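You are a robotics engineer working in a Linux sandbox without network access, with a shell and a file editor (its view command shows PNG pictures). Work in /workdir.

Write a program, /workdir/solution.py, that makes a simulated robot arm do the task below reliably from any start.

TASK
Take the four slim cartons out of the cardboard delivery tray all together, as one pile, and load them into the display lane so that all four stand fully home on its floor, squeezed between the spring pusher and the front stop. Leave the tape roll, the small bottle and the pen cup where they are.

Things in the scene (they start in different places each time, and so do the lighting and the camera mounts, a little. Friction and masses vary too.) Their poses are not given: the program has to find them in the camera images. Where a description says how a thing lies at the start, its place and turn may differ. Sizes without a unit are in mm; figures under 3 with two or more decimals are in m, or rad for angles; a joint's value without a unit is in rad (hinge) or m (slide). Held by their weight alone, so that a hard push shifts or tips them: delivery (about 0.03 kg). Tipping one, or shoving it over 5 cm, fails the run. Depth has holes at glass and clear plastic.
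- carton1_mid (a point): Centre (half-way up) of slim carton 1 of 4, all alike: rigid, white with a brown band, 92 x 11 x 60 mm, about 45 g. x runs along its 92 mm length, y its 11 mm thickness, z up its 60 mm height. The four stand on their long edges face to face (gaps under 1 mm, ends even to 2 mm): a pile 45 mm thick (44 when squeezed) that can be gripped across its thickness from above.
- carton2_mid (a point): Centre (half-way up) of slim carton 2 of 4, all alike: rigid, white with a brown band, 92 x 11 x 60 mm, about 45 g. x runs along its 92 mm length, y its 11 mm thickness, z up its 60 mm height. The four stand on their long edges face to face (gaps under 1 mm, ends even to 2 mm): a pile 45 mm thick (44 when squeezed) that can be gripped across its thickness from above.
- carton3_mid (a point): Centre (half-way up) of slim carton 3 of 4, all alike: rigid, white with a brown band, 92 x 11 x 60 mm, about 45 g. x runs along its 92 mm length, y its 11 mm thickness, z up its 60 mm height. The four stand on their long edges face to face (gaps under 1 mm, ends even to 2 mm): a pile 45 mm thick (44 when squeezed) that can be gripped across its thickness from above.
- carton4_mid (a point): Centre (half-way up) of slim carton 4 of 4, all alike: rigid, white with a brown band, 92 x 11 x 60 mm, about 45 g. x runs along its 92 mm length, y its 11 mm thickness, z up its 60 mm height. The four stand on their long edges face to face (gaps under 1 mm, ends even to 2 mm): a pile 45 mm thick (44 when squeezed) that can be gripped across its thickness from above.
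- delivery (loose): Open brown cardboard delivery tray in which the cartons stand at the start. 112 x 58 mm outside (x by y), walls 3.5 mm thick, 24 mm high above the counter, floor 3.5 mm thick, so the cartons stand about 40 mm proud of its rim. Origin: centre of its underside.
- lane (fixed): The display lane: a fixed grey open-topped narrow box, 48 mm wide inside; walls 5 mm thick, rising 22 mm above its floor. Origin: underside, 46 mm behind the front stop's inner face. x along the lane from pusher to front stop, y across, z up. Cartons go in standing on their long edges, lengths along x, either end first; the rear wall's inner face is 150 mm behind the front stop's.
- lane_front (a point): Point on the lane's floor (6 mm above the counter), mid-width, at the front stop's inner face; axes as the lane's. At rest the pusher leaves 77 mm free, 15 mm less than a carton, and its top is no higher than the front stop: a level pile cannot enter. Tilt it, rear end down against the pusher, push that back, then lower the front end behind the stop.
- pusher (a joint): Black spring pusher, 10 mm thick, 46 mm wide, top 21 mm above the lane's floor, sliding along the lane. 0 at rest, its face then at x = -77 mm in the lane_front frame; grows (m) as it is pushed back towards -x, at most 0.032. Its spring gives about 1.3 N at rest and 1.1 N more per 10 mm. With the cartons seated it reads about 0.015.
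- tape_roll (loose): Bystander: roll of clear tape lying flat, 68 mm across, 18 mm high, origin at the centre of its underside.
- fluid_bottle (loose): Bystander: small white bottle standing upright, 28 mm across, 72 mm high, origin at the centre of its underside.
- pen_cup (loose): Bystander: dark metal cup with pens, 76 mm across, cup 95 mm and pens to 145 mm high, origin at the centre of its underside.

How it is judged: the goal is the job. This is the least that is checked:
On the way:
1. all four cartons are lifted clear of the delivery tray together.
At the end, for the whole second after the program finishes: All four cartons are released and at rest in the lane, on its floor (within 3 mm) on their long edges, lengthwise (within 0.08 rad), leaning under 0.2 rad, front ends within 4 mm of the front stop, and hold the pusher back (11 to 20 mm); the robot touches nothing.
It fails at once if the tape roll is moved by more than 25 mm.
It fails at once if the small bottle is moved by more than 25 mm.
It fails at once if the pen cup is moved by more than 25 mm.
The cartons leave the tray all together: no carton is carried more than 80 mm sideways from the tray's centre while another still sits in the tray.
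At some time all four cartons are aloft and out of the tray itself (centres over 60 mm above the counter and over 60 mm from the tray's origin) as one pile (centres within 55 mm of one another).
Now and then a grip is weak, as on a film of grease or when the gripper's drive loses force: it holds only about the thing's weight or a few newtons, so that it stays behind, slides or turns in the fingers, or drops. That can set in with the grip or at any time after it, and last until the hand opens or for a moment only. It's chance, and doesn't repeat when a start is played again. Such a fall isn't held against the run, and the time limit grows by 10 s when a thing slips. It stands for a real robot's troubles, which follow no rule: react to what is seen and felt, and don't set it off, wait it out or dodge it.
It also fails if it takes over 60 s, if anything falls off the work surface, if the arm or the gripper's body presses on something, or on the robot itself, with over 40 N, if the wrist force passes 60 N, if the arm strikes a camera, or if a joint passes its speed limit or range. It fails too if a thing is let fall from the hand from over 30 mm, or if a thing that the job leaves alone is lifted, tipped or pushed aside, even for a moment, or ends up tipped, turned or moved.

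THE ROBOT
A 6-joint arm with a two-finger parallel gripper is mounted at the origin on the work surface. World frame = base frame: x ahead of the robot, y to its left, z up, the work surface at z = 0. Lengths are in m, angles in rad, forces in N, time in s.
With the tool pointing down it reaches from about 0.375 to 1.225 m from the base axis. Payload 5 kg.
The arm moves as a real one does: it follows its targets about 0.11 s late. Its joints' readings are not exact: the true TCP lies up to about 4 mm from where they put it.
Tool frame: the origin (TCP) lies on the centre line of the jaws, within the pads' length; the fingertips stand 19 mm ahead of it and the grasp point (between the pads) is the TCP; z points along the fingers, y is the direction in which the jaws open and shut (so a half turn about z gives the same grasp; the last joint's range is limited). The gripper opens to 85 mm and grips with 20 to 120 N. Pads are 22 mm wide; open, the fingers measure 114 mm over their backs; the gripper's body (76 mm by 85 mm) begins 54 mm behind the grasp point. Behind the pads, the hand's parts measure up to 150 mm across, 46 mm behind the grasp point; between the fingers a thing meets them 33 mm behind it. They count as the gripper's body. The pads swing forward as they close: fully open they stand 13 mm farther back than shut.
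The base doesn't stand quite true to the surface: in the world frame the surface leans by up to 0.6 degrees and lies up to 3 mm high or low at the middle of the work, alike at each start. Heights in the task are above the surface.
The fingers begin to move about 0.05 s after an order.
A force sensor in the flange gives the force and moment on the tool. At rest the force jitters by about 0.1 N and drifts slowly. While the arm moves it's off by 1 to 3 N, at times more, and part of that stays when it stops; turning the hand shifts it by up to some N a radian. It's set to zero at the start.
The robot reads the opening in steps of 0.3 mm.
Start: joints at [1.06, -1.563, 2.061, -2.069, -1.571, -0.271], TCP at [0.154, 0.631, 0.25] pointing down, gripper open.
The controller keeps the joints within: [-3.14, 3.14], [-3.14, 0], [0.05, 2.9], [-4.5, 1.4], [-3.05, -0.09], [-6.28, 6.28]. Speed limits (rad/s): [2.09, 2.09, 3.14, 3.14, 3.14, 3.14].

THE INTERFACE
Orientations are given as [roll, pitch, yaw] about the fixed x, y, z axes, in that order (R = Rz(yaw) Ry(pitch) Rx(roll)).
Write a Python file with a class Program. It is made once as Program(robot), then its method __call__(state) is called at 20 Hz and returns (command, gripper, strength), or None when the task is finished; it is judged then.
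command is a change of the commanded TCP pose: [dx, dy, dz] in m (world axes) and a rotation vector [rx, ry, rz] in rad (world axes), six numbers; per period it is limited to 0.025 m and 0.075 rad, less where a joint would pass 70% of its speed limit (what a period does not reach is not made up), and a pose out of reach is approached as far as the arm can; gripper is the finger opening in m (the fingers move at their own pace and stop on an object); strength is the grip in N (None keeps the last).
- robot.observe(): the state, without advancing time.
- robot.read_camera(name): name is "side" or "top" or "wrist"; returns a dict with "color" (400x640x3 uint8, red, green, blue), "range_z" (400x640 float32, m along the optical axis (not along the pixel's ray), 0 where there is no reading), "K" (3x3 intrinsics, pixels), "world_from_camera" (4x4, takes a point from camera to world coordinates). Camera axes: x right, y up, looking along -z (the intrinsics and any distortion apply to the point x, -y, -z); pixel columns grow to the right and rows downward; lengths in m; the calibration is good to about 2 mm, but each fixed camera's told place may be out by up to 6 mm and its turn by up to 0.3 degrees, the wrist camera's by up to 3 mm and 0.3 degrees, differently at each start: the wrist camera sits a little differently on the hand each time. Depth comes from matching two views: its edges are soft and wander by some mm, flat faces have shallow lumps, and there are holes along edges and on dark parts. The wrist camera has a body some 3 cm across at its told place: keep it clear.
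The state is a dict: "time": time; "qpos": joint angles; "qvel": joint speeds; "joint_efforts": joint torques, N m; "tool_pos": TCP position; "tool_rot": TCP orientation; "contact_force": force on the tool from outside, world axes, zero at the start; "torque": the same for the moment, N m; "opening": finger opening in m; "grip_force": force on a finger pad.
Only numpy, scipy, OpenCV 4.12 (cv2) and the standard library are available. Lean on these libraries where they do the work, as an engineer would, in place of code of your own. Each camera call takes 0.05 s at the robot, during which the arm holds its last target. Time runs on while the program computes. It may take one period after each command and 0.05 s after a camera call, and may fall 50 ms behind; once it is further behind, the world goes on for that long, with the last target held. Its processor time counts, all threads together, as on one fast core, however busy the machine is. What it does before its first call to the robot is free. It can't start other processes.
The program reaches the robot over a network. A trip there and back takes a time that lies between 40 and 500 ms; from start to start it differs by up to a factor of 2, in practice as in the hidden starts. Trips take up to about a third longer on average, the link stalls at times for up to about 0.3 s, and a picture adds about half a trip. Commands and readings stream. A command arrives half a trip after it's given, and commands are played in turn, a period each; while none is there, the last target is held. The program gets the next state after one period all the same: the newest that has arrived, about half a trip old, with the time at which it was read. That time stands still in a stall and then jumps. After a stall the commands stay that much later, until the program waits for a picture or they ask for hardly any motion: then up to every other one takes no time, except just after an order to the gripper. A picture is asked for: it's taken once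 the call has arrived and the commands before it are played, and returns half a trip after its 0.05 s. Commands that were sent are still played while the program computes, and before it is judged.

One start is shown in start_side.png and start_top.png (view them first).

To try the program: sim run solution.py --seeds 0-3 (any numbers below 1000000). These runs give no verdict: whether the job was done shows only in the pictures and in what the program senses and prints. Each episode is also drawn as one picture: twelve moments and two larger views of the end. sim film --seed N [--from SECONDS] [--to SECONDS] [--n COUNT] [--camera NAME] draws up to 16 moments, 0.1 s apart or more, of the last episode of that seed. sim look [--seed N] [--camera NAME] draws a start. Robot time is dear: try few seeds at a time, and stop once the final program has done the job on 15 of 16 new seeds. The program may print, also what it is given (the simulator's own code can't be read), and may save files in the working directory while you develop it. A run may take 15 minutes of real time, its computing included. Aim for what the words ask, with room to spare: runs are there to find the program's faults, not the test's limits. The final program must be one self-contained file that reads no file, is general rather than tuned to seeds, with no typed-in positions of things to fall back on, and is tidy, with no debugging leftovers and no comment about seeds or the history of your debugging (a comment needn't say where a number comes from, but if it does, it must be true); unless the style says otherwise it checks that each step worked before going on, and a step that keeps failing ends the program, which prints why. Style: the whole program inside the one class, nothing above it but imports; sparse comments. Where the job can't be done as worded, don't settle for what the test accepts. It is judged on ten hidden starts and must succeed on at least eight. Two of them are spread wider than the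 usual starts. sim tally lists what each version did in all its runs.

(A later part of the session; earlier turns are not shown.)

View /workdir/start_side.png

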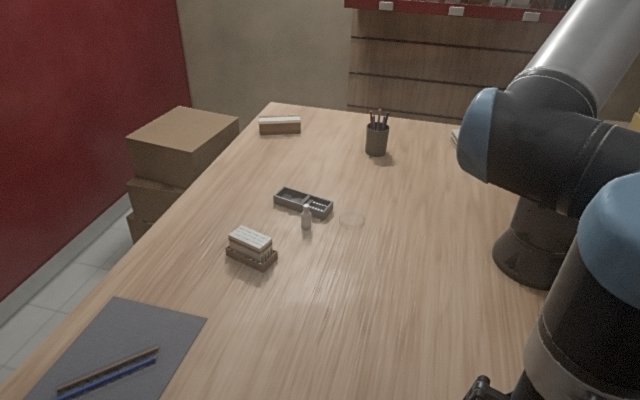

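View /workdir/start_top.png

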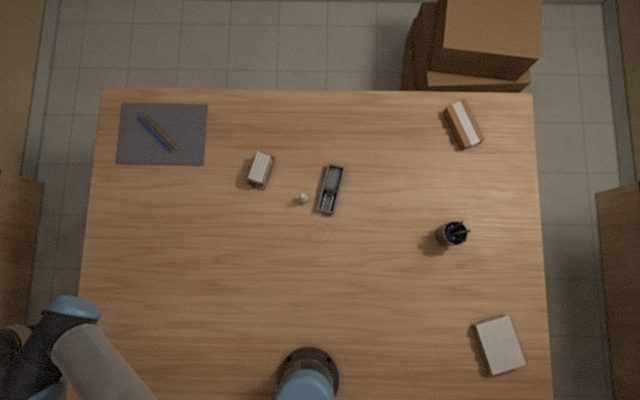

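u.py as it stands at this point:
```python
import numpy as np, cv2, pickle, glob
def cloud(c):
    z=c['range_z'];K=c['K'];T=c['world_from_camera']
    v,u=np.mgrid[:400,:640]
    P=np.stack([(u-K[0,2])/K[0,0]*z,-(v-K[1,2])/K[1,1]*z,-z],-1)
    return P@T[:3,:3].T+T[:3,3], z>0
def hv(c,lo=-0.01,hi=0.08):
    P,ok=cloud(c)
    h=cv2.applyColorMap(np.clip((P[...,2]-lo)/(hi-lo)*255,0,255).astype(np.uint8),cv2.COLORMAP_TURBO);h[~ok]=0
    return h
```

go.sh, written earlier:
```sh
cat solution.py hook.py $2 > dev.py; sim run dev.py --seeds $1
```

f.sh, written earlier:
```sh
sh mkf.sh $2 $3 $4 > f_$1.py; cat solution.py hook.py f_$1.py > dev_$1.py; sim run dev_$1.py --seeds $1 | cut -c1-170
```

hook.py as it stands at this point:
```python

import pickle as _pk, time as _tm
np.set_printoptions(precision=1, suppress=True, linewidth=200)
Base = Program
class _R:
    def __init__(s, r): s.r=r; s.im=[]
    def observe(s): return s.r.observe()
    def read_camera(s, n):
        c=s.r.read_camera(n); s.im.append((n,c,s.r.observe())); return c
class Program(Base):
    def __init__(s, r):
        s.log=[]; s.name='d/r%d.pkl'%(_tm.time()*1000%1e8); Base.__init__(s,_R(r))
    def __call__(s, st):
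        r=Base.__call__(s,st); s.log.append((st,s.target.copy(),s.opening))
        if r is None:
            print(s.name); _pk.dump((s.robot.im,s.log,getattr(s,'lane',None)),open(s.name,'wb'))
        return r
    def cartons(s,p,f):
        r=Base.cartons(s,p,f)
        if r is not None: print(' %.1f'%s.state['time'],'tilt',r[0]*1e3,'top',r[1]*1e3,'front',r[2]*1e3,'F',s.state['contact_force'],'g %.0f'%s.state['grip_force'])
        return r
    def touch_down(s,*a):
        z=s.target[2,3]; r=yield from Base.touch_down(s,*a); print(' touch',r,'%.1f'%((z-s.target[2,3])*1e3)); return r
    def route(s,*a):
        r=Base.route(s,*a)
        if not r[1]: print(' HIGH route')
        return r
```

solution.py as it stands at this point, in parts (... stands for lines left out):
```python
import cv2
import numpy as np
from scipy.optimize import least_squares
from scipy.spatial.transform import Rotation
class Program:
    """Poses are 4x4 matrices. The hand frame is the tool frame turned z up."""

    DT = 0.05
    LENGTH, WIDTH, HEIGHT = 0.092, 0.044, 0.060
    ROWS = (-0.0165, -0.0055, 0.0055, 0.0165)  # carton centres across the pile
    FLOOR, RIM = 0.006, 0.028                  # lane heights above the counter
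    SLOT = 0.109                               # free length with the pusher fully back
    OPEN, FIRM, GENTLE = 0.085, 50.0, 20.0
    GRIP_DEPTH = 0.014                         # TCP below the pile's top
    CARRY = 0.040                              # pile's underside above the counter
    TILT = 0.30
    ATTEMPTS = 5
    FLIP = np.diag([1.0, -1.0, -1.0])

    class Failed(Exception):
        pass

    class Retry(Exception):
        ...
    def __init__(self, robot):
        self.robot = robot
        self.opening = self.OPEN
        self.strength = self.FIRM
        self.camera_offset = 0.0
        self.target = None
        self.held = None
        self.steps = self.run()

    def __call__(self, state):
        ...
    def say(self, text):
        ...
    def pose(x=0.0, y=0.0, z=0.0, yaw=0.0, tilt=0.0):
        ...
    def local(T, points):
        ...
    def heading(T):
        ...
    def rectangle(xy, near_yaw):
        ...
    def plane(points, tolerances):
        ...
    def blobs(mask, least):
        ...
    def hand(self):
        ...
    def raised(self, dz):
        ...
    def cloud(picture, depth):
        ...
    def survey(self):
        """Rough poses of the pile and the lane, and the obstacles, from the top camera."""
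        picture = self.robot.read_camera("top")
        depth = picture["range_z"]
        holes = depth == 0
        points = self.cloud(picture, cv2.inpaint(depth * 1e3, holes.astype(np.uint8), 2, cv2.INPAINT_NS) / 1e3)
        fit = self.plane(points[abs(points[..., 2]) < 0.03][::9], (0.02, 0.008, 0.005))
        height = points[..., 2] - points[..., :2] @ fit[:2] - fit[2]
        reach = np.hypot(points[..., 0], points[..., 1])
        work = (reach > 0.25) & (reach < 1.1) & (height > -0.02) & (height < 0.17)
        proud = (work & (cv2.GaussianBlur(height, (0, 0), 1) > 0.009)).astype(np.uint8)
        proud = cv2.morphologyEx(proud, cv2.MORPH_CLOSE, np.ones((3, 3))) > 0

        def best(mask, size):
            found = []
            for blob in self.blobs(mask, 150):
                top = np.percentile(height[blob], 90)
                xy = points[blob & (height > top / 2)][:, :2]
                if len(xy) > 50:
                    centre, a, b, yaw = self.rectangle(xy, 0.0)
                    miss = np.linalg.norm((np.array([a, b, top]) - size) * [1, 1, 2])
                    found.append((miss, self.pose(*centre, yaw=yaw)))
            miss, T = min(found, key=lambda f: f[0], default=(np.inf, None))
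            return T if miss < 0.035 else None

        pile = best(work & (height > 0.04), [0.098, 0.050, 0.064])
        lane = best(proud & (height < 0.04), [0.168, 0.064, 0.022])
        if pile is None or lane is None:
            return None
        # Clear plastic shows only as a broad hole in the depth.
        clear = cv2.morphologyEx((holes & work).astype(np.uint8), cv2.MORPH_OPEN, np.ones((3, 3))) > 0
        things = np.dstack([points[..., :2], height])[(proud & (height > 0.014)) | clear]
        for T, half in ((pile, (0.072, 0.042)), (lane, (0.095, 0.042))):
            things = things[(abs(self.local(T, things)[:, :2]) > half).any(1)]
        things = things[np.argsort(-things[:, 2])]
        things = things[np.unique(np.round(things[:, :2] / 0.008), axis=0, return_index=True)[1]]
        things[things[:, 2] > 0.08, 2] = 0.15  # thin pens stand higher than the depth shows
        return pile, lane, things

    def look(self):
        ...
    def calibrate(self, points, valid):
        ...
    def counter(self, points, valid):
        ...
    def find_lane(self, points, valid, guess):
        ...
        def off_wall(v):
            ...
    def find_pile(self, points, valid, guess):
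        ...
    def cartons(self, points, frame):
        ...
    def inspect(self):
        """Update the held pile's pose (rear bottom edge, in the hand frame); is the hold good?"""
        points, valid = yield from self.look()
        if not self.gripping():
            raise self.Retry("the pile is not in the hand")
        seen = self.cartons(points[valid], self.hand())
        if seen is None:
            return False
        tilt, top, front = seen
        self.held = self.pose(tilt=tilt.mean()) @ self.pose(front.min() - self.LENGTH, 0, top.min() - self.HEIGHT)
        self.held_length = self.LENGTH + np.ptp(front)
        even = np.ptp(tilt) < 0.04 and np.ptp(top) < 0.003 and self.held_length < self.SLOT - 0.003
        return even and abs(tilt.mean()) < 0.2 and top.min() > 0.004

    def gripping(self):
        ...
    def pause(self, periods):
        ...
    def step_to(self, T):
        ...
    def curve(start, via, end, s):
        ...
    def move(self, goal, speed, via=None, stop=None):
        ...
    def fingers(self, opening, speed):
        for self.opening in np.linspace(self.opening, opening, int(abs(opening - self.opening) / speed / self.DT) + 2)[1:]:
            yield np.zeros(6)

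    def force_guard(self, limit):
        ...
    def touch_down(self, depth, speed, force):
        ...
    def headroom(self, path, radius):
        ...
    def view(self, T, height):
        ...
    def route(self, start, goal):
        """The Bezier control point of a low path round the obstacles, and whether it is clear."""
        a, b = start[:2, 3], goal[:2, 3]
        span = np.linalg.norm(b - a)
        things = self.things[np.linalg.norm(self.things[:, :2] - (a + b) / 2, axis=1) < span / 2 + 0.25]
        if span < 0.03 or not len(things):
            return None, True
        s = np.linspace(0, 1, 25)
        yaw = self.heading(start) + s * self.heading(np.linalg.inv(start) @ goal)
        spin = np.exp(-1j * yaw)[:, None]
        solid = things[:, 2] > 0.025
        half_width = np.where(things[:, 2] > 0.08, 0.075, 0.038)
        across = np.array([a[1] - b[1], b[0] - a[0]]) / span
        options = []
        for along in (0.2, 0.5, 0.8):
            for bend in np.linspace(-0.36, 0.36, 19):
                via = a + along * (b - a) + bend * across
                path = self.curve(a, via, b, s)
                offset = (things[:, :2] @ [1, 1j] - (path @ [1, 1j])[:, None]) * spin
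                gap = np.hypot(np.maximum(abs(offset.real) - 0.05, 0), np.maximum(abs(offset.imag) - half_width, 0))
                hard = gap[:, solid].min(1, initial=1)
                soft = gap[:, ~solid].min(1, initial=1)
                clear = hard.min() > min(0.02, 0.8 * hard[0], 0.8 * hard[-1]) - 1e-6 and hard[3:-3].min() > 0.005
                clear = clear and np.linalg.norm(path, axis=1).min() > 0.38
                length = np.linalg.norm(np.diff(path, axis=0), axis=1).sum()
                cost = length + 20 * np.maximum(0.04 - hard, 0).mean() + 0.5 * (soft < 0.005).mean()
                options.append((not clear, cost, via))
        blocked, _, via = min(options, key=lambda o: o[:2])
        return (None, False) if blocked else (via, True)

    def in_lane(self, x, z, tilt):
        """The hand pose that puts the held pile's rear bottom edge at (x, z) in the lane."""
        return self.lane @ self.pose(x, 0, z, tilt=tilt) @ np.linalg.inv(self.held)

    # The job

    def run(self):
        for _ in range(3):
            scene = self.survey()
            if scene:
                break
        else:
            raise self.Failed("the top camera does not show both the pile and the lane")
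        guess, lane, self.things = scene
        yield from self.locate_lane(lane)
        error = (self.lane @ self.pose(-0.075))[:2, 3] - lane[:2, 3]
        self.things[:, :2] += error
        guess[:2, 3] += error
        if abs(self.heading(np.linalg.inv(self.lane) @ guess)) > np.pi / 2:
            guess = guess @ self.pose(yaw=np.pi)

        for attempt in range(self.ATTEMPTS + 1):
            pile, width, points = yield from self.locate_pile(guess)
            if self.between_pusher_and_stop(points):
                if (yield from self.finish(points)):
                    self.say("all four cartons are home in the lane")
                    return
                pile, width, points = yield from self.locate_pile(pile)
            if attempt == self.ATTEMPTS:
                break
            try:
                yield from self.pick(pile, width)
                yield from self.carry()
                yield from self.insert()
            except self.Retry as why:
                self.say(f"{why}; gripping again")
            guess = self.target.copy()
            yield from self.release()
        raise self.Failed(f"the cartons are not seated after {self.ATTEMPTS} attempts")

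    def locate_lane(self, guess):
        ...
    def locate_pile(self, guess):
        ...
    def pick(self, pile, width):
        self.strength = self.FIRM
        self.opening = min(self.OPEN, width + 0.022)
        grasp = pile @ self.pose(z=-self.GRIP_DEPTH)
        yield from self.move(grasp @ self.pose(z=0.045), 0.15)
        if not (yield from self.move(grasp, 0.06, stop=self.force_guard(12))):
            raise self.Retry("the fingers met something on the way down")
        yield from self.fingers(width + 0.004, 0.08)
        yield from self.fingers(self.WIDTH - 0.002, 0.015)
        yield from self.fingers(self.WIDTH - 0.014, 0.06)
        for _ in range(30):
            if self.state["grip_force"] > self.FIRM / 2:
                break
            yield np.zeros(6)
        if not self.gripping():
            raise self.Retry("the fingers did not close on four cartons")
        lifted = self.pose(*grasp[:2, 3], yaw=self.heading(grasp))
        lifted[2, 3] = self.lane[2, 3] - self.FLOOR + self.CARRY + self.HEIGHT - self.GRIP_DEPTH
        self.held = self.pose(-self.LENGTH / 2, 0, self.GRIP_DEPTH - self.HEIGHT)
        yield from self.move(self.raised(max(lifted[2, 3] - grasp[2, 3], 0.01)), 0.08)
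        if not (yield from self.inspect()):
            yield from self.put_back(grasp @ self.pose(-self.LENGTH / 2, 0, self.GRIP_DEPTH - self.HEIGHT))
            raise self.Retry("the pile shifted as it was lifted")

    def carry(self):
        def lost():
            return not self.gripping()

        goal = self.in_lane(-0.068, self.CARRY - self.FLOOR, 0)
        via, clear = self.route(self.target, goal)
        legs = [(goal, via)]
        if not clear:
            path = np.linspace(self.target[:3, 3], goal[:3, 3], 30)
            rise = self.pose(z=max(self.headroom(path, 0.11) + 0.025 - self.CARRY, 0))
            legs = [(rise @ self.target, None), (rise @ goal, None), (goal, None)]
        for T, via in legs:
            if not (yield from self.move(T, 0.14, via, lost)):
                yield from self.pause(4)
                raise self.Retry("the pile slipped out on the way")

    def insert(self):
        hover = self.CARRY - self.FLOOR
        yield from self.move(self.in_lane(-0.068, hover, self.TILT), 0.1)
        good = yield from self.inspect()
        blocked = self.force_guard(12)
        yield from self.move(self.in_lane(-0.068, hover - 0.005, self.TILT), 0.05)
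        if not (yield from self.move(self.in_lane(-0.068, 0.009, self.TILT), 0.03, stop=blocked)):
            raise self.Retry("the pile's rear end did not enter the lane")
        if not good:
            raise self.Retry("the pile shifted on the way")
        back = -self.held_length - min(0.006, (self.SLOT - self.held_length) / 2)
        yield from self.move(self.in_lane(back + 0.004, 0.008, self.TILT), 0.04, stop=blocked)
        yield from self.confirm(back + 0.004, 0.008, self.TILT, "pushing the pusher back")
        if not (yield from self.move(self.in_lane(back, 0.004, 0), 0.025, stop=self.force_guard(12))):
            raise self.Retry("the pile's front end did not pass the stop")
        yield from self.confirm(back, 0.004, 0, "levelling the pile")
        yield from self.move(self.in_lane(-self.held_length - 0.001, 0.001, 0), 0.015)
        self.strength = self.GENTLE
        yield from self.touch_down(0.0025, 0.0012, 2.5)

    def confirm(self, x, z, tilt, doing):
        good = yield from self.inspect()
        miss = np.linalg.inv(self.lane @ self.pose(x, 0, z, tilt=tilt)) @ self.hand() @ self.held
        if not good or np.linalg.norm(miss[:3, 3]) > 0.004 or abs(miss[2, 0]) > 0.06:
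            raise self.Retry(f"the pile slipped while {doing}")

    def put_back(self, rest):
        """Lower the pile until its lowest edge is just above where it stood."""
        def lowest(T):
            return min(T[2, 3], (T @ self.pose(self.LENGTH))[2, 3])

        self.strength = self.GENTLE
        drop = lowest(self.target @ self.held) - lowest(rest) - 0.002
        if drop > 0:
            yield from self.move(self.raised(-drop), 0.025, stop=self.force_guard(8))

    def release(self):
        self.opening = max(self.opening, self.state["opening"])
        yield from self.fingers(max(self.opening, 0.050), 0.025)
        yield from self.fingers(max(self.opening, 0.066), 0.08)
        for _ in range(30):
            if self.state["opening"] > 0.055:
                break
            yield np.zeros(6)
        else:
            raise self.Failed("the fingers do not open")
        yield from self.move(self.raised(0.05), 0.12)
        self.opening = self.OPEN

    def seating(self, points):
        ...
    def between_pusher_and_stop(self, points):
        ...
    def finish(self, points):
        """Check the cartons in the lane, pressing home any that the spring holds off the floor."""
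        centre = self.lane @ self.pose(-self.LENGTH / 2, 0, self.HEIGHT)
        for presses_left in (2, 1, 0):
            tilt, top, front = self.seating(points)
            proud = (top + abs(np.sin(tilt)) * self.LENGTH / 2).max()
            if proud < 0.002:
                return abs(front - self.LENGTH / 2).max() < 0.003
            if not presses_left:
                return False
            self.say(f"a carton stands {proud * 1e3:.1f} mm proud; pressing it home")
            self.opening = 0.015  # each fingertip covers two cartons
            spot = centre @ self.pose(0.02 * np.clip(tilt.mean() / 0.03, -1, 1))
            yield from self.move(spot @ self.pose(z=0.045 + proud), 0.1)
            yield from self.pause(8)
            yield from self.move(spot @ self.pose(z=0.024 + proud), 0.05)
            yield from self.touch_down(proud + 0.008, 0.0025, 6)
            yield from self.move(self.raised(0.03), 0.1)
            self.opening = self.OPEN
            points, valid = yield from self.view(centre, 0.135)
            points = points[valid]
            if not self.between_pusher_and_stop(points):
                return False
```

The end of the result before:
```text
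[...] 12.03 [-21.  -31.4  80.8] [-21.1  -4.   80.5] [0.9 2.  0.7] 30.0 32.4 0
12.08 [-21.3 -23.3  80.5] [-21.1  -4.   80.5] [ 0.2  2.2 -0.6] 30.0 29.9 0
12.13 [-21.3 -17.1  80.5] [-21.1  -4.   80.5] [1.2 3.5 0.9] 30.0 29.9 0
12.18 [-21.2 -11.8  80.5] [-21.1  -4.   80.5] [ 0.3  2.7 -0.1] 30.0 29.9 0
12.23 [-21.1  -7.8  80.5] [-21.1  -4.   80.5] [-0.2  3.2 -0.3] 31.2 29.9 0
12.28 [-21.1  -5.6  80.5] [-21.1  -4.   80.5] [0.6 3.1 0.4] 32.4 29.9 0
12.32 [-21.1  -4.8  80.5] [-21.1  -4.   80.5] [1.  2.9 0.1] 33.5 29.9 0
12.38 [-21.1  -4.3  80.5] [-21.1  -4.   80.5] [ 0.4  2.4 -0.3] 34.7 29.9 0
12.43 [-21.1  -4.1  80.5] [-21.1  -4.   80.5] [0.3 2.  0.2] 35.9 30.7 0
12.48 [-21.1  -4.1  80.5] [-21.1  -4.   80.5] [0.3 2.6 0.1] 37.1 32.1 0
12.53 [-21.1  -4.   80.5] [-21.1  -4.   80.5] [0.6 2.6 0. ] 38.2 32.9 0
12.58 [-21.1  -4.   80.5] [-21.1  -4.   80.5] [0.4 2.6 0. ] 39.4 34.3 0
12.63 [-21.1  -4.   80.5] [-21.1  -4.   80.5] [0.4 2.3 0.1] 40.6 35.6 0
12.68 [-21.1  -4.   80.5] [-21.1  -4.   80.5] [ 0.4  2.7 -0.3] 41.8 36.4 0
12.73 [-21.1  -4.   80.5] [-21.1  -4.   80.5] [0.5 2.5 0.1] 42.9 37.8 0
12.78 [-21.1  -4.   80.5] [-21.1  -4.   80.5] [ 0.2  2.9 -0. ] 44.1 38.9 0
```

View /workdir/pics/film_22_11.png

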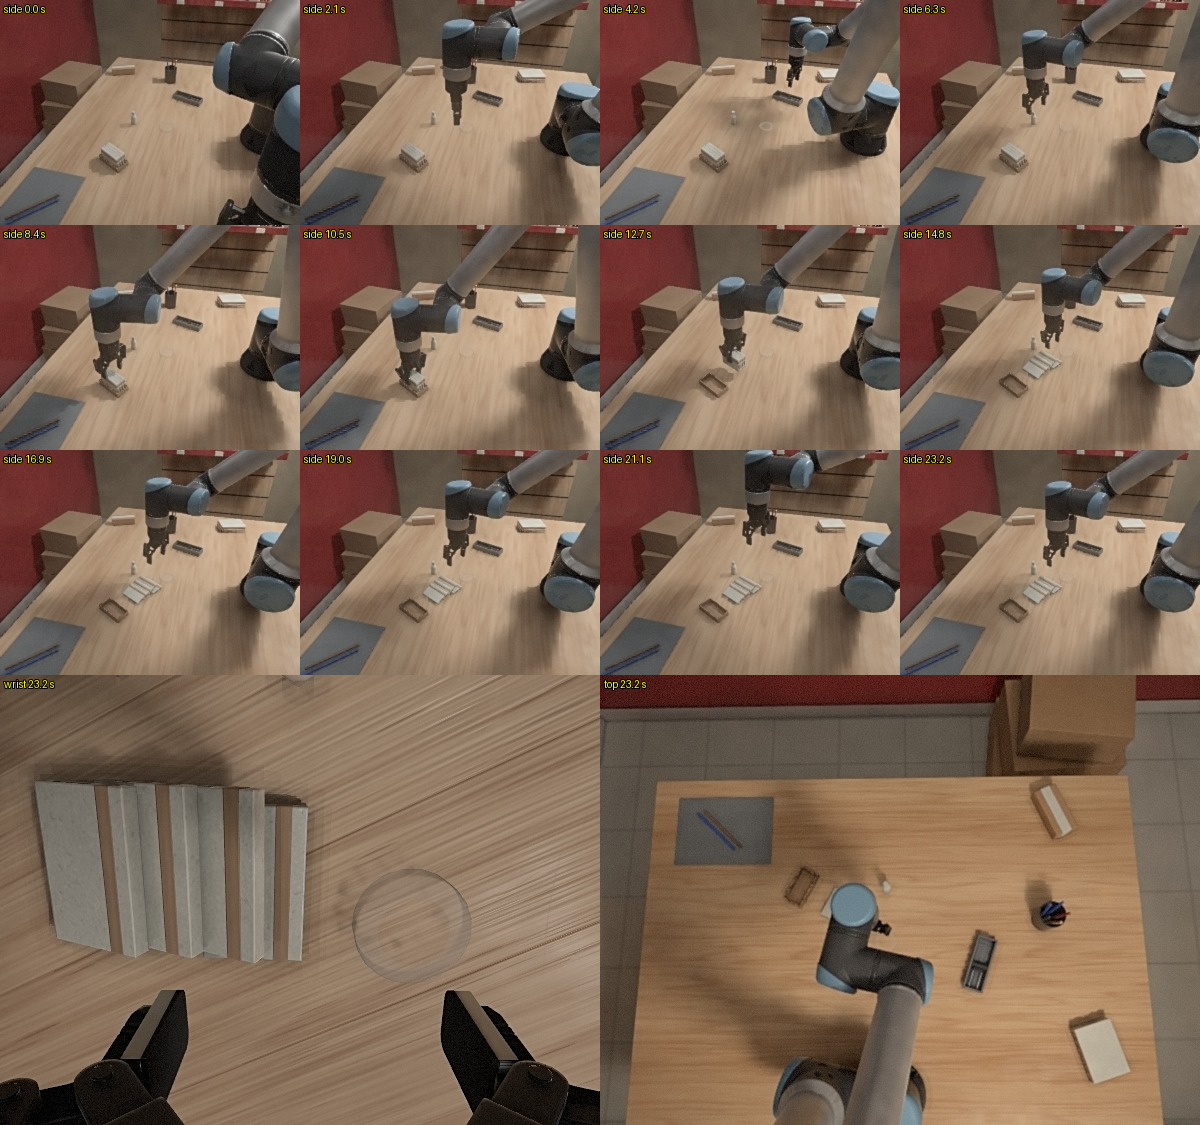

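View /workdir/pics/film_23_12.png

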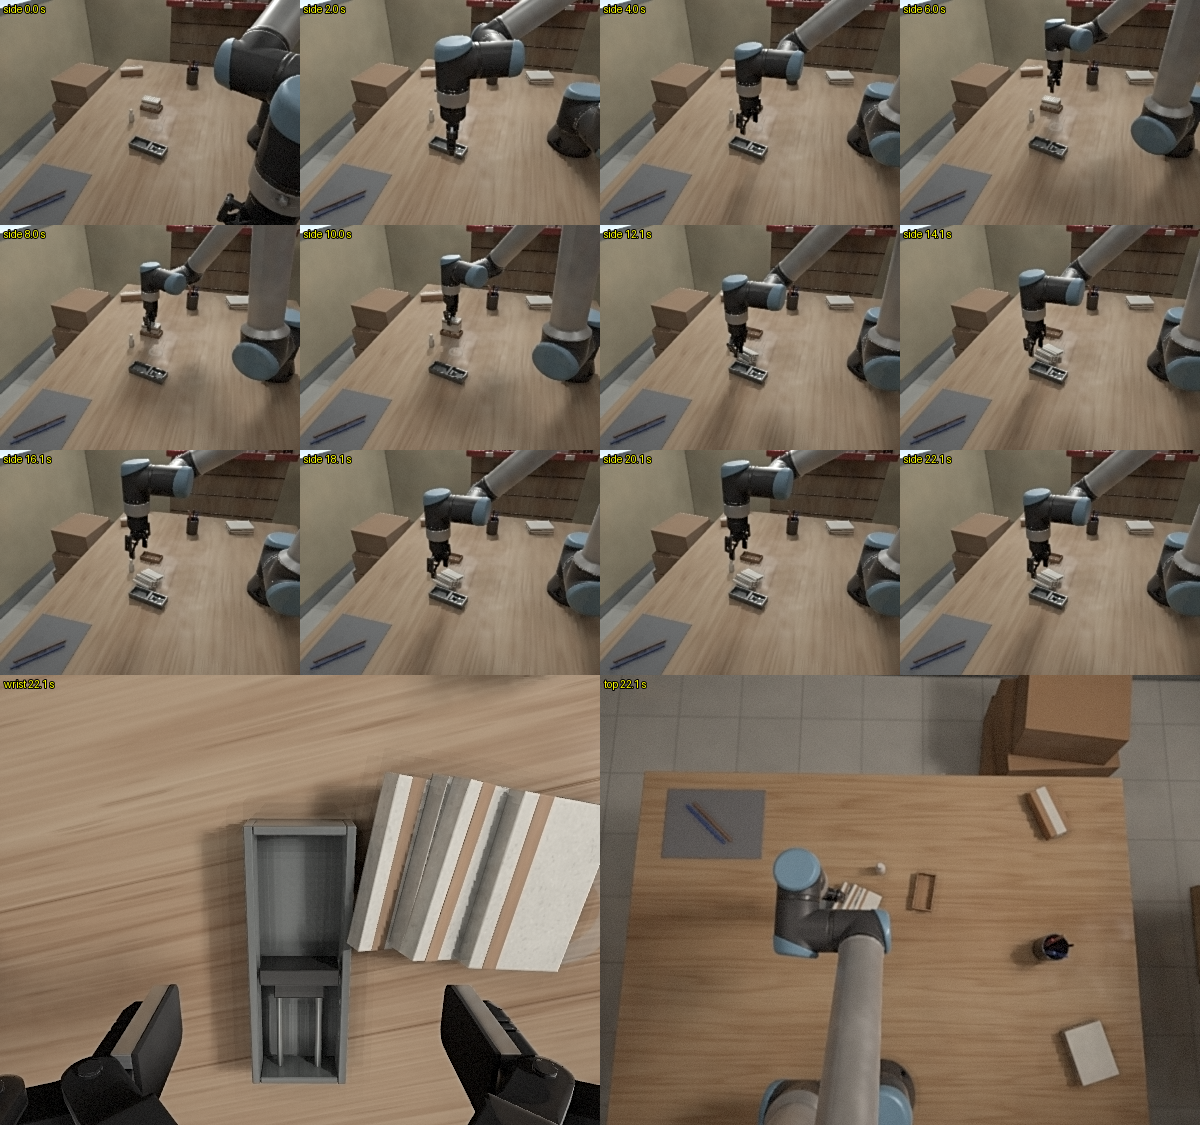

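```bash
cd /workdir; python3 - <<'E'
s=open('solution.py').read()
def rep(a,b):
    global s
    assert s.count(a)==1,a
    s=s.replace(a,b)
a=s.index("    def carry");b=s.index("    def insert")
s=s[:a]+'''    def carry(self):
        """Bring the pile over the lane, stopping to look if the grip changes and short of the wall."""
        hover = self.CARRY - self.FLOOR
        checked = False

        def at_lane():
            corners = [self.target @ np.array([x, y, 0, 1]) for x in (-0.046, 0.046) for y in (-0.022, 0.022)]
            outside = abs(self.local(self.lane @ self.pose(-0.075), np.array(corners)[:, :3])[:, :2]) - (0.08, 0.029)
            return outside.max(1).min() < 0.025

        def felt():
            return self.state["grip_force"] < 0.7 * grip or abs(self.state["opening"] - opening) > 0.0008

        for _ in range(6):
            grip, opening = self.state["grip_force"], self.state["opening"]
            bumped = self.force_guard(12)
            checked = checked or at_lane()
            goal = self.in_lane(-0.068, hover, 0)
            via, clear = self.route(self.target, goal)
            legs = [(goal, via)]
            if not clear:
                path = np.linspace(self.target[:3, 3], goal[:3, 3], 30)
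                top = goal[2, 3] + max(self.headroom(path, 0.11) + 0.025 - self.CARRY, 0)
                legs = [(self.pose(z=top - T[2, 3]) @ T, None) for T in (self.target, goal)] + [(goal, None)]
            for T, via in legs:
                if not (yield from self.move(T, self.CARRY_SPEED, via, lambda: felt() or bumped() or (not checked and at_lane()))):
                    break
            else:
                return
            if not (yield from self.inspect()) and not at_lane():
                yield from self.put_back(self.lane[2, 3] - self.FLOOR)
                raise self.Retry("the pile shifted on the way")
            yield from self.move(self.raised(max(self.lane[2, 3] + hover - self.underside(), 0)), 0.06)
        raise self.Failed("the hold on the pile keeps changing")

'''+s[b:]
a=s.index("    def put_back");b=s.index("    def release")
s=s[:a]+'''    def put_back(self, support):
        """Lower the pile to just above the height of its support."""
        self.strength = self.GENTLE
        drop = self.underside() - support - 0.002
        if drop > 0:
            yield from self.move(self.raised(-drop), 0.025, stop=self.force_guard(8))

'''+s[b:]
rep('''    def in_lane(''','''    def underside(self):
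        """The height of the held pile's lowest edge."""
        pile = self.target @ self.held
        return min(pile[2, 3], (pile @ self.pose(self.LENGTH))[2, 3])

    def in_lane(''')
rep("put_back(grasp @ self.pose(-self.LENGTH / 2, 0, self.GRIP_DEPTH - self.HEIGHT))","put_back(support)")
rep("self.GRIP_DEPTH - self.HEIGHT)\n        yield","self.GRIP_DEPTH - self.HEIGHT)\n        support = self.underside()\n        yield")
rep("    TILT =","    CARRY_SPEED = 0.08                         # faster, a dropped pile topples\n    TILT =")
open('solution.py','w').write(s)
E
sh f.sh 11 carry 1.8 0.4; sh f.sh 12 carry 1.3 0.4; sh f.sh 15 carry 1.5 0.4
```

```text
seed 11: ran (45.76 s, 0.17 s of it while the program computed)
  peaks (forces smoothed over 0.04 s; joint_speed as a share of its limit): {'wrist_N': 22.47, 'joint_speed': 0.43}
  printed:
     11.4 tilt [-2.2  1.1 -3.3 -4.4] top [14.3 14.2 14.2 14.2] front [46.7 46.  46.8 46.1] F [-1.9  3.7 -1.9] g 51
     loose 13.1083
    13.9 s: the pile is not in the hand; gripping again
     20.8 tilt [-2.2  1.4 -4.2 -7.1] top [14.3 14.2 14.2 14.3] front [39.9 48.  48.9 48.8] F [-2.4  3.9 -1.6] g 51
     26.1 tilt [-1.4 -0.6 -3.  -1.2] top [14.3 14.2 14.3 14.2] front [39.8 48.1 48.7 48.8] F [-2.4  3.9 -1.2] g 51
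     29.0 tilt [-3.  -3.2 -4.2 -6.1] top [14.3 14.2 14.2 14.3] front [39.8 48.  48.6 48.6] F [-3.7  3.6 -2.6] g 51
     32.2 tilt [-0.2 -0.8 -1.9 -0.3] top [14.4 14.3 14.3 14.2] front [39.9 48.2 48.8 48.8] F [0.9 2.9 0.3] g 51
     34.0 tilt [-0.   0.2 -2.3 -3.7] top [14.3 14.2 14.3 14.3] front [39.9 47.9 48.9 48.8] F [1.4 1.5 0.8] g 51
     touch True 0.9
     38.0 tilt [-9.6  3.9  3.2 -0.3] top [2.3 0.3 0.4 0.4] front [45.5 44.9 45.  44.9] F [-1.7  3.4  0.2] g 0
     38.0 tilt [-9.6  3.9  3.2 -0.3] top [2.3 0.3 0.4 0.4] front [45.5 44.9 45.  44.9] F [-1.7  3.4  0.2] g 0
    38.0 s: a carton stands 2.7 mm proud; pressing it home
     touch True 6.5
     44.4 tilt [-1.   3.8  1.3  3.5] top [0.3 0.3 0.4 0.5] front [45.2 45.2 45.2 44.8] F [-2.3  3.5  0.6] g 0
     44.4 tilt [-1.   3.8  1.3  3.5] top [0.3 0.3 0.4 0.5] front [45.2 45.2 45.2 44.8] F [-2.3  3.5  0.6] g 0
    44.4 s: all four cartons are home in the lane
    d/r24204548.pkl
seed 11 drawn, picture: /workdir/pics/film_26_11.png
1 run
seed 12: ran (21.23 s, 0.06 s of it while the program computed)
  peaks (forces smoothed over 0.04 s; joint_speed as a share of its limit): {'wrist_N': 8.57, 'joint_speed': 0.29}
  printed:
     9.6 tilt [-1.2 -0.8  0.8 -5. ] top [13.6 13.5 13.7 13.7] front [46.  45.  46.2 46.3] F [ 1.3  2.4 -1.9] g 51
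     loose 10.8333
    11.5 s: the pile is not in the hand; gripping again
    19.9 s: giving up: the four cartons do not stand together as a pile that can be gripped
    d/r24234234.pkl
seed 12 drawn, picture: /workdir/pics/film_27_12.png
1 run
seed 15: ran (34.66 s, 0.14 s of it while the program computed)
  peaks (forces smoothed over 0.04 s; joint_speed as a share of its limit): {'wrist_N': 10.77, 'joint_speed': 0.32}
  printed:
     10.0 tilt [-2.9 -0.3 -2.5 -3. ] top [13.9 13.9 14.1 14. ] front [46.5 46.6 45.5 46.8] F [ 1.4 -3.9 -2.1] g 51
     loose 11.4583
     11.8 tilt [ 0.9  2.6 -1.7 -0.8] top [12.6 11.6 11.9 12.2] front [46.4 46.4 45.2 46.5] F [ 1.6 -3.9  0.5] g 0
    12.7 s: the pile is not in the hand; gripping again
     19.5 tilt [ 1.5  1.3 -2.7  0.8] top [14.1 14.  14.2 14.2] front [47.  46.5 45.1 47.5] F [ 1.7 -4.1 -1.6] g 51
     20.1 tilt [ 1.3  2.1 -3.3 -0.6] top [14.  14.  14.2 14.2] front [46.9 46.3 45.2 47.4] F [ 1.7 -3.7 -1.8] g 51
     24.1 tilt [-2.   1.  -2.4 -0.8] top [14.  14.  14.2 14.2] front [46.9 46.4 45.1 47.3] F [ 1.5 -4.5 -0.7] g 51
     27.2 tilt [2.1 4.4 1.  1.8] top [14.  14.  14.2 14.2] front [46.8 46.5 45.3 47.5] F [ 5.  -5.9  1.2] g 51
     28.9 tilt [ 1.1  1.9 -1.1  1.1] top [14.1 14.  14.2 14.2] front [46.9 46.5 45.4 47.3] F [ 4.7 -6.1  0.8] g 51
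     touch True 1.0
     33.2 tilt [ 4.  -1.8  0.7 -0.5] top [0.4 0.4 0.9 0.5] front [44.1 44.8 44.4 44.5] F [ 2.1 -4.6  0.8] g 0
     33.2 tilt [ 4.  -1.8  0.7 -0.5] top [0.4 0.4 0.9 0.5] front [44.1 44.8 44.4 44.5] F [ 2.1 -4.6  0.8] g 0
    33.2 s: all four cartons are home in the lane
    d/r24251565.pkl
seed 15 drawn, picture: /workdir/pics/film_28_15.png
1 run
```

View /workdir/pics/film_27_12.png

View /workdir/pics/film_26_11.png

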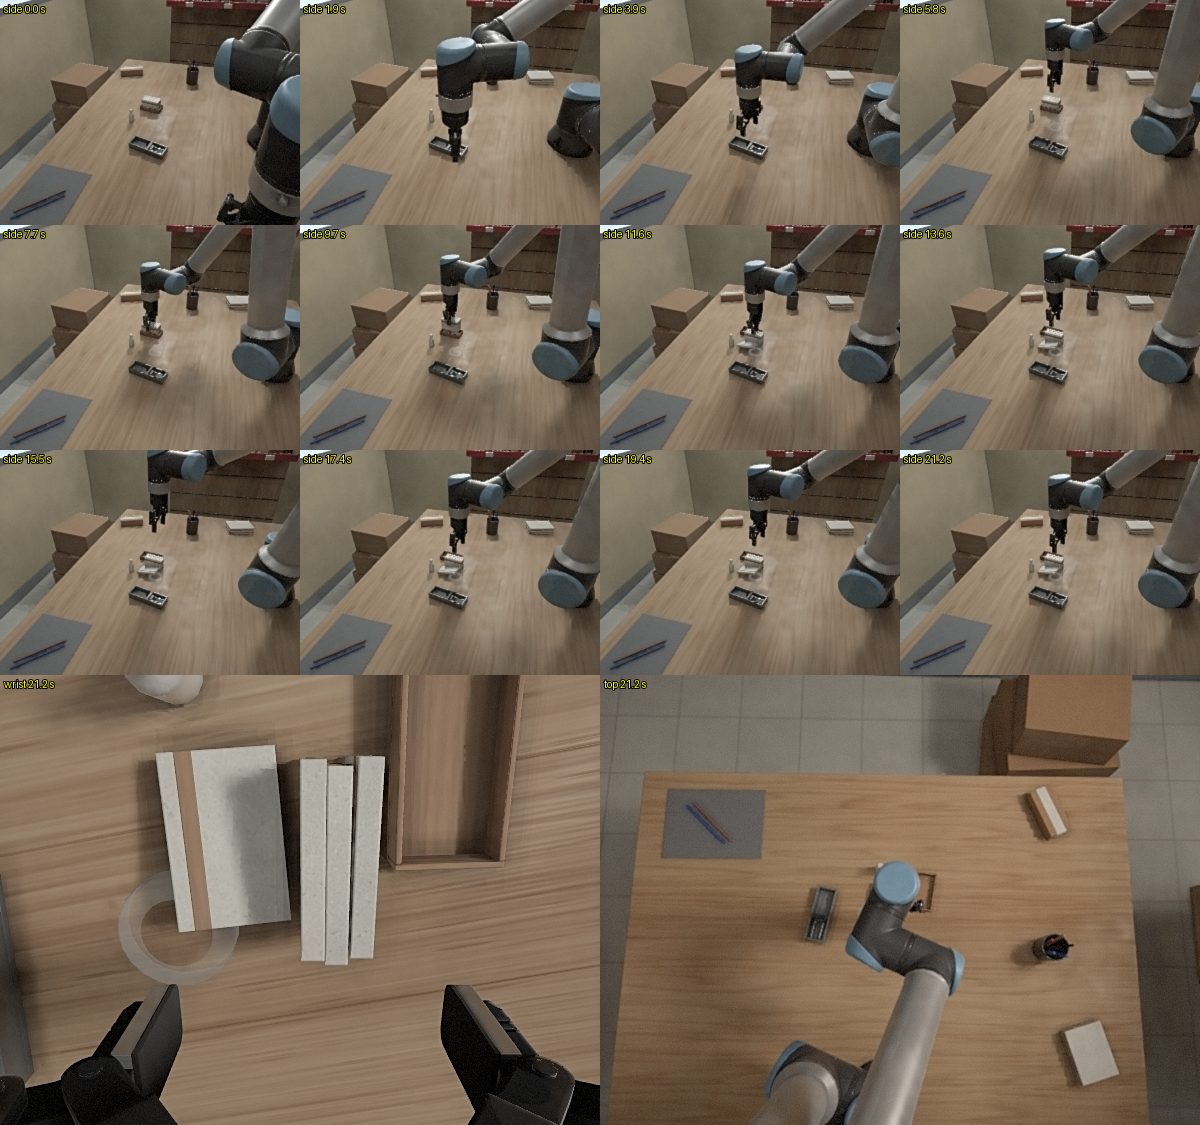

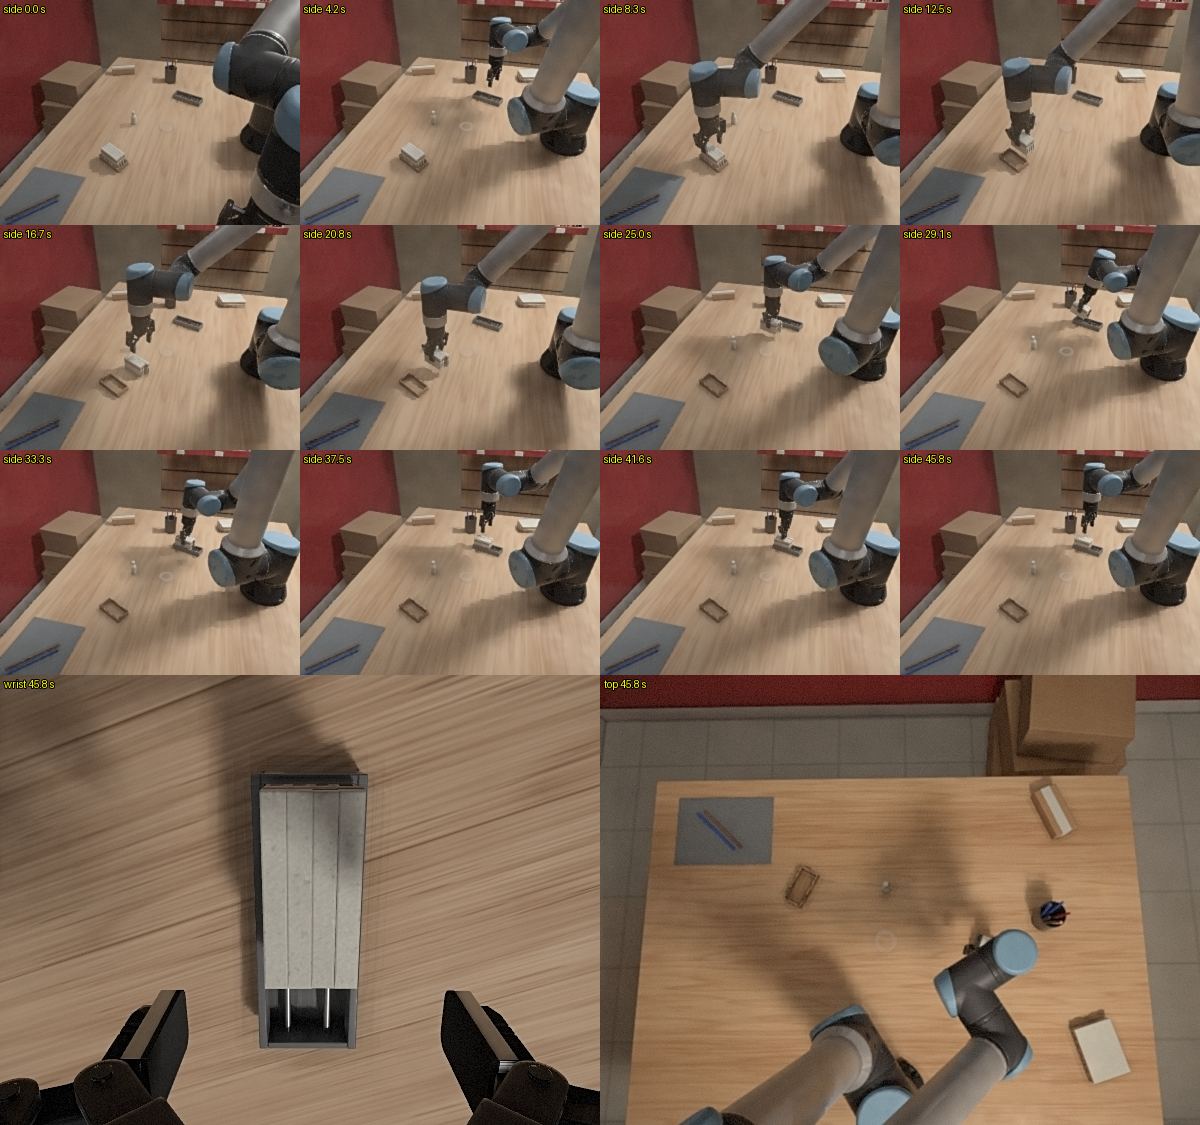

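```bash
cd /workdir; python3 - <<'E'
s=open('solution.py').read()
def rep(a,b):
    global s
    assert s.count(a)==1,a
    s=s.replace(a,b)
a=s.index("    def carry");b=s.index("    def insert")
s=s[:a]+'''    def carry(self):
        """Bring the pile over the lane; stop and look if the grip changes, and short of the wall."""
        def interrupted():
            weaker = self.state["grip_force"] < 0.7 * grip
            moved = abs(self.state["opening"] - opening) > 0.0008
            return weaker or moved or bumped() or (approaching and self.near_lane())

        for _ in range(6):
            grip, opening = self.state["grip_force"], self.state["opening"]
            bumped = self.force_guard(12)
            approaching = not self.near_lane()
            for T, via in self.route(self.in_lane(self.ENTRY, self.HOVER, 0)):
                if not (yield from self.move(T, self.CARRY_SPEED, via, interrupted)):
                    break
            else:
                return
            if not (yield from self.inspect()) and self.over_bare_counter():
                yield from self.put_back(self.lane[2, 3] - self.FLOOR)
                raise self.Retry("the pile shifted on the way")
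            sag = self.lane[2, 3] + self.HOVER - self.underside()
            if sag > 0.002:
                yield from self.move(self.raised(sag), 0.06)
        raise self.Failed("the hold on the pile keeps changing")

'''+s[b:]
a=s.index("    def route");b=s.index("        s = np.linspace(0, 1, 25)")
s=s[:a]+'''    def route(self, goal):
        """Legs (pose, Bezier control point) for the held pile: low round obstacles, else over them."""
        start = self.target
        a, b = start[:2, 3], goal[:2, 3]
        span = np.linalg.norm(b - a)
        if span < 0.03:
            return [(goal, None)]
        things = self.things[np.linalg.norm(self.things[:, :2] - (a + b) / 2, axis=1) < span / 2 + 0.25]
'''+s[b:]
rep('''        return (None, False) if blocked else (via, True)
''','''        if not blocked:
            return [(goal, via)]
        top = goal[2, 3] + max(self.headroom(np.linspace(a, b, 30), 0.11) + 0.025 - self.CARRY, 0)
        return [(self.pose(z=top - T[2, 3]) @ T, None) for T in (start, goal)] + [(goal, None)]

    def near(self, frame, half, margin):
        """Whether the held pile's outline comes within the margin of a rectangle."""
        outline = np.array([[x, y, 0, 1] for x in (-0.046, 0, 0.046) for y in (-0.022, 0.022)])
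        outside = abs(self.local(frame, (outline @ self.target.T)[:, :3])[:, :2]) - half
        return outside.max(1).min() < margin

    def near_lane(self):
        return self.near(self.lane @ self.pose(-0.075), (0.08, 0.029), 0.025)

    def over_bare_counter(self):
        below = (abs(self.local(self.target, self.things)[:, :2]) < (0.06, 0.045)).all(1)
        return not (below.any() or self.near_lane() or self.near(self.tray, (0.056, 0.029), 0.015))
''')
rep('''                gap = np.hypot(np.maximum(abs(offset.real) - 0.05, 0), np.maximum(abs(offset.imag) - half_width, 0))
''','''                gap = np.hypot((abs(offset.real) - 0.05).clip(0), (abs(offset.imag) - half_width).clip(0))
''')
rep('''                clear = hard.min() > min(0.02, 0.8 * hard[0], 0.8 * hard[-1]) - 1e-6 and hard[3:-3].min() > 0.005
                clear = clear and np.linalg.norm(path, axis=1).min() > 0.38
''','''                radius = np.linalg.norm(path, axis=1)
                clear = (hard.min() >= min(0.02, 0.8 * hard[0], 0.8 * hard[-1])
                         and hard[3:-3].min() > 0.005
                         and radius.min() >= min(0.38, radius[0], radius[-1]))
''')
rep('''        if not self.gripping():
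            raise self.Retry("the pile is not in the hand")
''','''        if self.state["opening"] < self.SQUEEZE + 0.001:
            raise self.Retry("the pile has slipped out of the hand")
''')
rep("        return even and abs(","        return self.gripping() and even and abs(")
rep("self.fingers(self.WIDTH - 0.014, 0.06)","self.fingers(self.SQUEEZE, 0.06)")
rep("    OPEN, FIRM, GENTLE = 0.085, 50.0, 20.0\n","    OPEN, SQUEEZE = 0.085, 0.030\n    FIRM, GENTLE = 50.0, 20.0\n")
rep("# faster, a dropped pile topples","# gentle: the slim cartons topple easily")
rep("    TILT = 0.30\n","    HOVER = CARRY - FLOOR\n    ENTRY, TILT = -0.068, 0.30                 # rear edge's x and the tilt on entering the lane\n")
rep("        hover = self.CARRY - self.FLOOR\n","")
s=s.replace("in_lane(-0.068, hover","in_lane(self.ENTRY, self.HOVER").replace("in_lane(-0.068,","in_lane(self.ENTRY,")
rep("        guess[:2, 3] += error\n","        guess[:2, 3] += error\n        self.tray = guess\n")
rep('''        pile = best(work & (height > 0.04), [0.098, 0.050, 0.064])
        lane = best(proud & (height < 0.04), [0.168, 0.064, 0.022])
''','''        tall = work & (height > 0.04)
        by_tall = cv2.dilate(tall.astype(np.uint8), np.ones((7, 7))) > 0
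        pile = best(tall, [0.098, 0.050, 0.064])
        lane = best(proud & ~by_tall, [0.168, 0.064, 0.022])
''')
rep('''        points = self.cloud(picture, cv2.inpaint(depth * 1e3, holes.astype(np.uint8), 2, cv2.INPAINT_NS) / 1e3)
''','''        filled = cv2.inpaint(depth * 1e3, holes.astype(np.uint8), 2, cv2.INPAINT_NS) / 1e3
        points = self.cloud(picture, filled)
''')
rep("self.LENGTH / 2).max() < 0.003","self.LENGTH / 2).max() < 0.0035")
rep('''        for self.opening in np.linspace(self.opening, opening, int(abs(opening - self.opening) / speed / self.DT) + 2)[1:]:
''','''        periods = int(abs(opening - self.opening) / speed / self.DT) + 1
        for value in np.linspace(self.opening, opening, periods + 1)[1:]:
            self.opening = value
''')
rep('''        lifted = self.pose(*grasp[:2, 3], yaw=self.heading(grasp))
        lifted[2, 3] = self.lane[2, 3] - self.FLOOR + self.CARRY + self.HEIGHT - self.GRIP_DEPTH
''','')
rep("max(lifted[2, 3] - grasp[2, 3], 0.01)","max(self.lane[2, 3] + self.HOVER - support, 0.01)")
rep("        self.held = None\n        self.steps","        self.held = None\n        self.held_length = self.LENGTH\n        self.steps")
rep('''        yield from self.touch_down(0.0025, 0.0012, 2.5)
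''','''        if not (yield from self.touch_down(0.0025, 0.0012, 2.5)):
            self.say("the lane's floor was not felt; the last look will tell")
''')
open('solution.py','w').write(s)
h=open('hook.py').read().replace("if not r[1]:","if len(r)>1:")
open('hook.py','w').write(h)
E
cat > x.py <<'E'
Hooked = Program
class Program(Hooked):
    def survey(s):
        a,b,th=Hooked.survey(s)
        m=(a[:2,3]+b[:2,3])/2
        wall=np.array([[m[0]+d,m[1],0.072] for d in np.arange(-.3,.3,.01)])
        return a,b@s.pose(yaw=np.pi),np.vstack([th,wall])
E
python3 - <<'E'
from u import *
from solution import Program
for f in sorted(glob.glob('d/r*.pkl')):
    try: im,log,lane=pickle.load(open(f,'rb'))
    except Exception: continue
    class R:
        def read_camera(s,n): return im[0][1]
    p=Program(R());a,b,th=p.survey();print(np.round((lane@p.pose(-.075))[:2,3]-b[:2,3],3),round(p.heading(lane)-p.heading(b),3),end=' | ')
E
sh go.sh 16 x.py | cut -c1-170; sh f.sh 17 pick 2.9 1.2; sh f.sh 18 insert 4.4 0.8
```

```text
[-0.002 -0.008] 0.001 | [-0.009  0.004] -0.004 | [-0.008  0.004] 0.017 | [-0.008  0.004] 0.019 | [-0.009  0.004] -0.002 | [-0.002 -0.008] 0.002 | [-0.001  0.006] -0.009 | [-0.006  0.004] -0.025 | [0.    0.004] 0.026 | [-0.002  0.005] 0.046 | [-0.005  0.002] -0.029 | [-0.009 -0.002] 0.03 | [-0.003  0.006] 0.022 | [0.003 0.006] -0.006 | [-0.006 -0.003] 0.046 | [-0.009 -0.003] 0.035 | [-0.  0.] 0.036 | [0.003 0.006] -0.006 | [-0.006 -0.003] 0.046 | [-0.002 -0.002] -0.005 | seed 16: ran (22.8 s, 0.16 s of it while the program computed)
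  peaks (forces smoothed over 0.04 s; joint_speed as a share of its limit): {'wrist_N': 3.02, 'joint_speed': 0.38}
  printed:
    21.5 s: giving up: the four cartons do not stand together as a pile that can be gripped
    d/r24333821.pkl
seed 16 drawn, picture: /workdir/pics/film_29_16.png
1 run
seed 17: ran (34.58 s, 0.22 s of it while the program computed)
  peaks (forces smoothed over 0.04 s; joint_speed as a share of its limit): {'wrist_N': 14.58, 'joint_speed': 0.3}
  printed:
     loose 9.3
     10.4 tilt [1.9 0.5 2.  0.4] top [-26.2 -26.3 -26.3 -26.4] front [44.9 47.5 46.7 46.8] F [ 3.1 -1.   0.1] g 0
    10.4 s: the pile shifted as it was lifted; gripping again
     16.4 tilt [-0.1 -0.5 -1.8 -0.5] top [13.5 13.4 13.4 13.4] front [43.9 46.6 46.1 45.9] F [ 3.4 -1.2 -1.7] g 51
     20.9 tilt [ 0.2 -0.  -1.5 -0.4] top [13.4 13.3 13.5 13.4] front [43.8 46.8 46.1 45.8] F [ 3.8 -1.7 -1.2] g 51
     23.5 tilt [-0.2 -2.2 -0.4 -0.1] top [13.4 13.3 13.4 13.4] front [43.9 46.6 46.2 45.8] F [ 4.3 -2.1 -0.8] g 51
     26.6 tilt [0.7 0.9 1.4 2.3] top [13.5 13.4 13.4 13.4] front [43.7 46.8 46.3 45.9] F [ 8.3 -2.   1.3] g 51
     28.3 tilt [0.9 1.3 1.5 0.8] top [13.5 13.4 13.5 13.4] front [44.  46.6 46.1 46. ] F [ 7.7 -2.8  0.5] g 51
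     touch True 1.7
     33.2 tilt [-1.2 -0.1 -0.9 -4.5] top [0.5 0.1 0.5 0.3] front [45.2 44.8 45.2 45.2] F [ 4.2 -2.1  0.2] g 0
     33.2 tilt [-1.2 -0.1 -0.9 -4.5] top [0.5 0.1 0.5 0.3] front [45.2 44.8 45.2 45.2] F [ 4.2 -2.1  0.2] g 0
    33.2 s: all four cartons are home in the lane
    d/r24352205.pkl
seed 17 drawn, picture: /workdir/pics/film_30_17.png
1 run
seed 18: ran (40.69 s, 0.12 s of it while the program computed)
  peaks (forces smoothed over 0.04 s; joint_speed as a share of its limit): {'wrist_N': 7.5, 'joint_speed': 0.39}
  printed:
     9.2 tilt [-3.7 -0.3  1.4 -2.4] top [14.  14.  14.1 14.1] front [44.6 46.4 46.1 45.8] F [ 4.9  1.3 -2. ] g 51
     13.2 tilt [0.3 1.2 0.2 0.9] top [14.  13.9 14.1 14. ] front [44.6 46.2 46.1 45.7] F [ 4.6  1.2 -1.4] g 51
     17.2 tilt [-2.2  0.1 -1.2 -2.6] top [14.  13.9 14.  14. ] front [44.6 46.3 46.1 45.8] F [ 6.9  1.4 -1.4] g 51
     20.3 tilt [1.9 2.7 1.3 3.2] top [14.  14.  14.1 14.1] front [44.8 46.2 46.1 45.7] F [10.6 -1.1  0.8] g 51
     loose 20.8083
     22.0 tilt [388.8 380.5 371.8 376.9] top [14.2 14.6 15.  15. ] front [60.4 60.7 61.2 61. ] F [2.7 1.9 7.2] g 50
    22.0 s: the pile slipped while levelling the pile; gripping again
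     24.4 tilt [389.5 377.5 374.3 368.6] top [7.8 8.1 8.3 8.6] front [61.9 60.7 60.6 60.2] F [ 6.1  1.5 -0.5] g 0
     28.5 tilt [ 8.9  2.2 -6.3 -5.3] top [12.6 12.7 12.9 13. ] front [46.1 44.8 44.5 43.9] F [ 6.9  1.3 -1.2] g 51
     30.5 tilt [ 9.9  1.4 -5.2 -7.8] top [12.5 12.7 12.8 13. ] front [46.1 44.8 44.3 43.9] F [ 6.8  1.  -1.8] g 51
     33.7 tilt [12.8  1.1 -4.3 -3.9] top [12.6 12.7 12.9 13. ] front [46.1 44.6 44.4 43.9] F [ 9.7 -1.2  0.8] g 51
     35.4 tilt [12.8  2.3 -4.8 -3. ] top [12.6 12.7 12.9 13. ] front [46.1 44.7 44.4 43.9] F [8.9 0.  0.4] g 51
     touch True 0.5
     39.3 tilt [4.3 4.6 2.8 0.6] top [0.3 0.4 0.4 0.8] front [44.2 45.  44.7 44.4] F [ 6.1  1.3 -0.1] g 0
     39.3 tilt [4.3 4.6 2.8 0.6] top [0.3 0.4 0.4 0.8] front [44.2 45.  44.7 44.4] F [ 6.1  1.3 -0.1] g 0
    39.3 s: all four cartons are home in the lane
    d/r24377906.pkl
seed 18 drawn, picture: /workdir/pics/film_31_18.png
1 run
```

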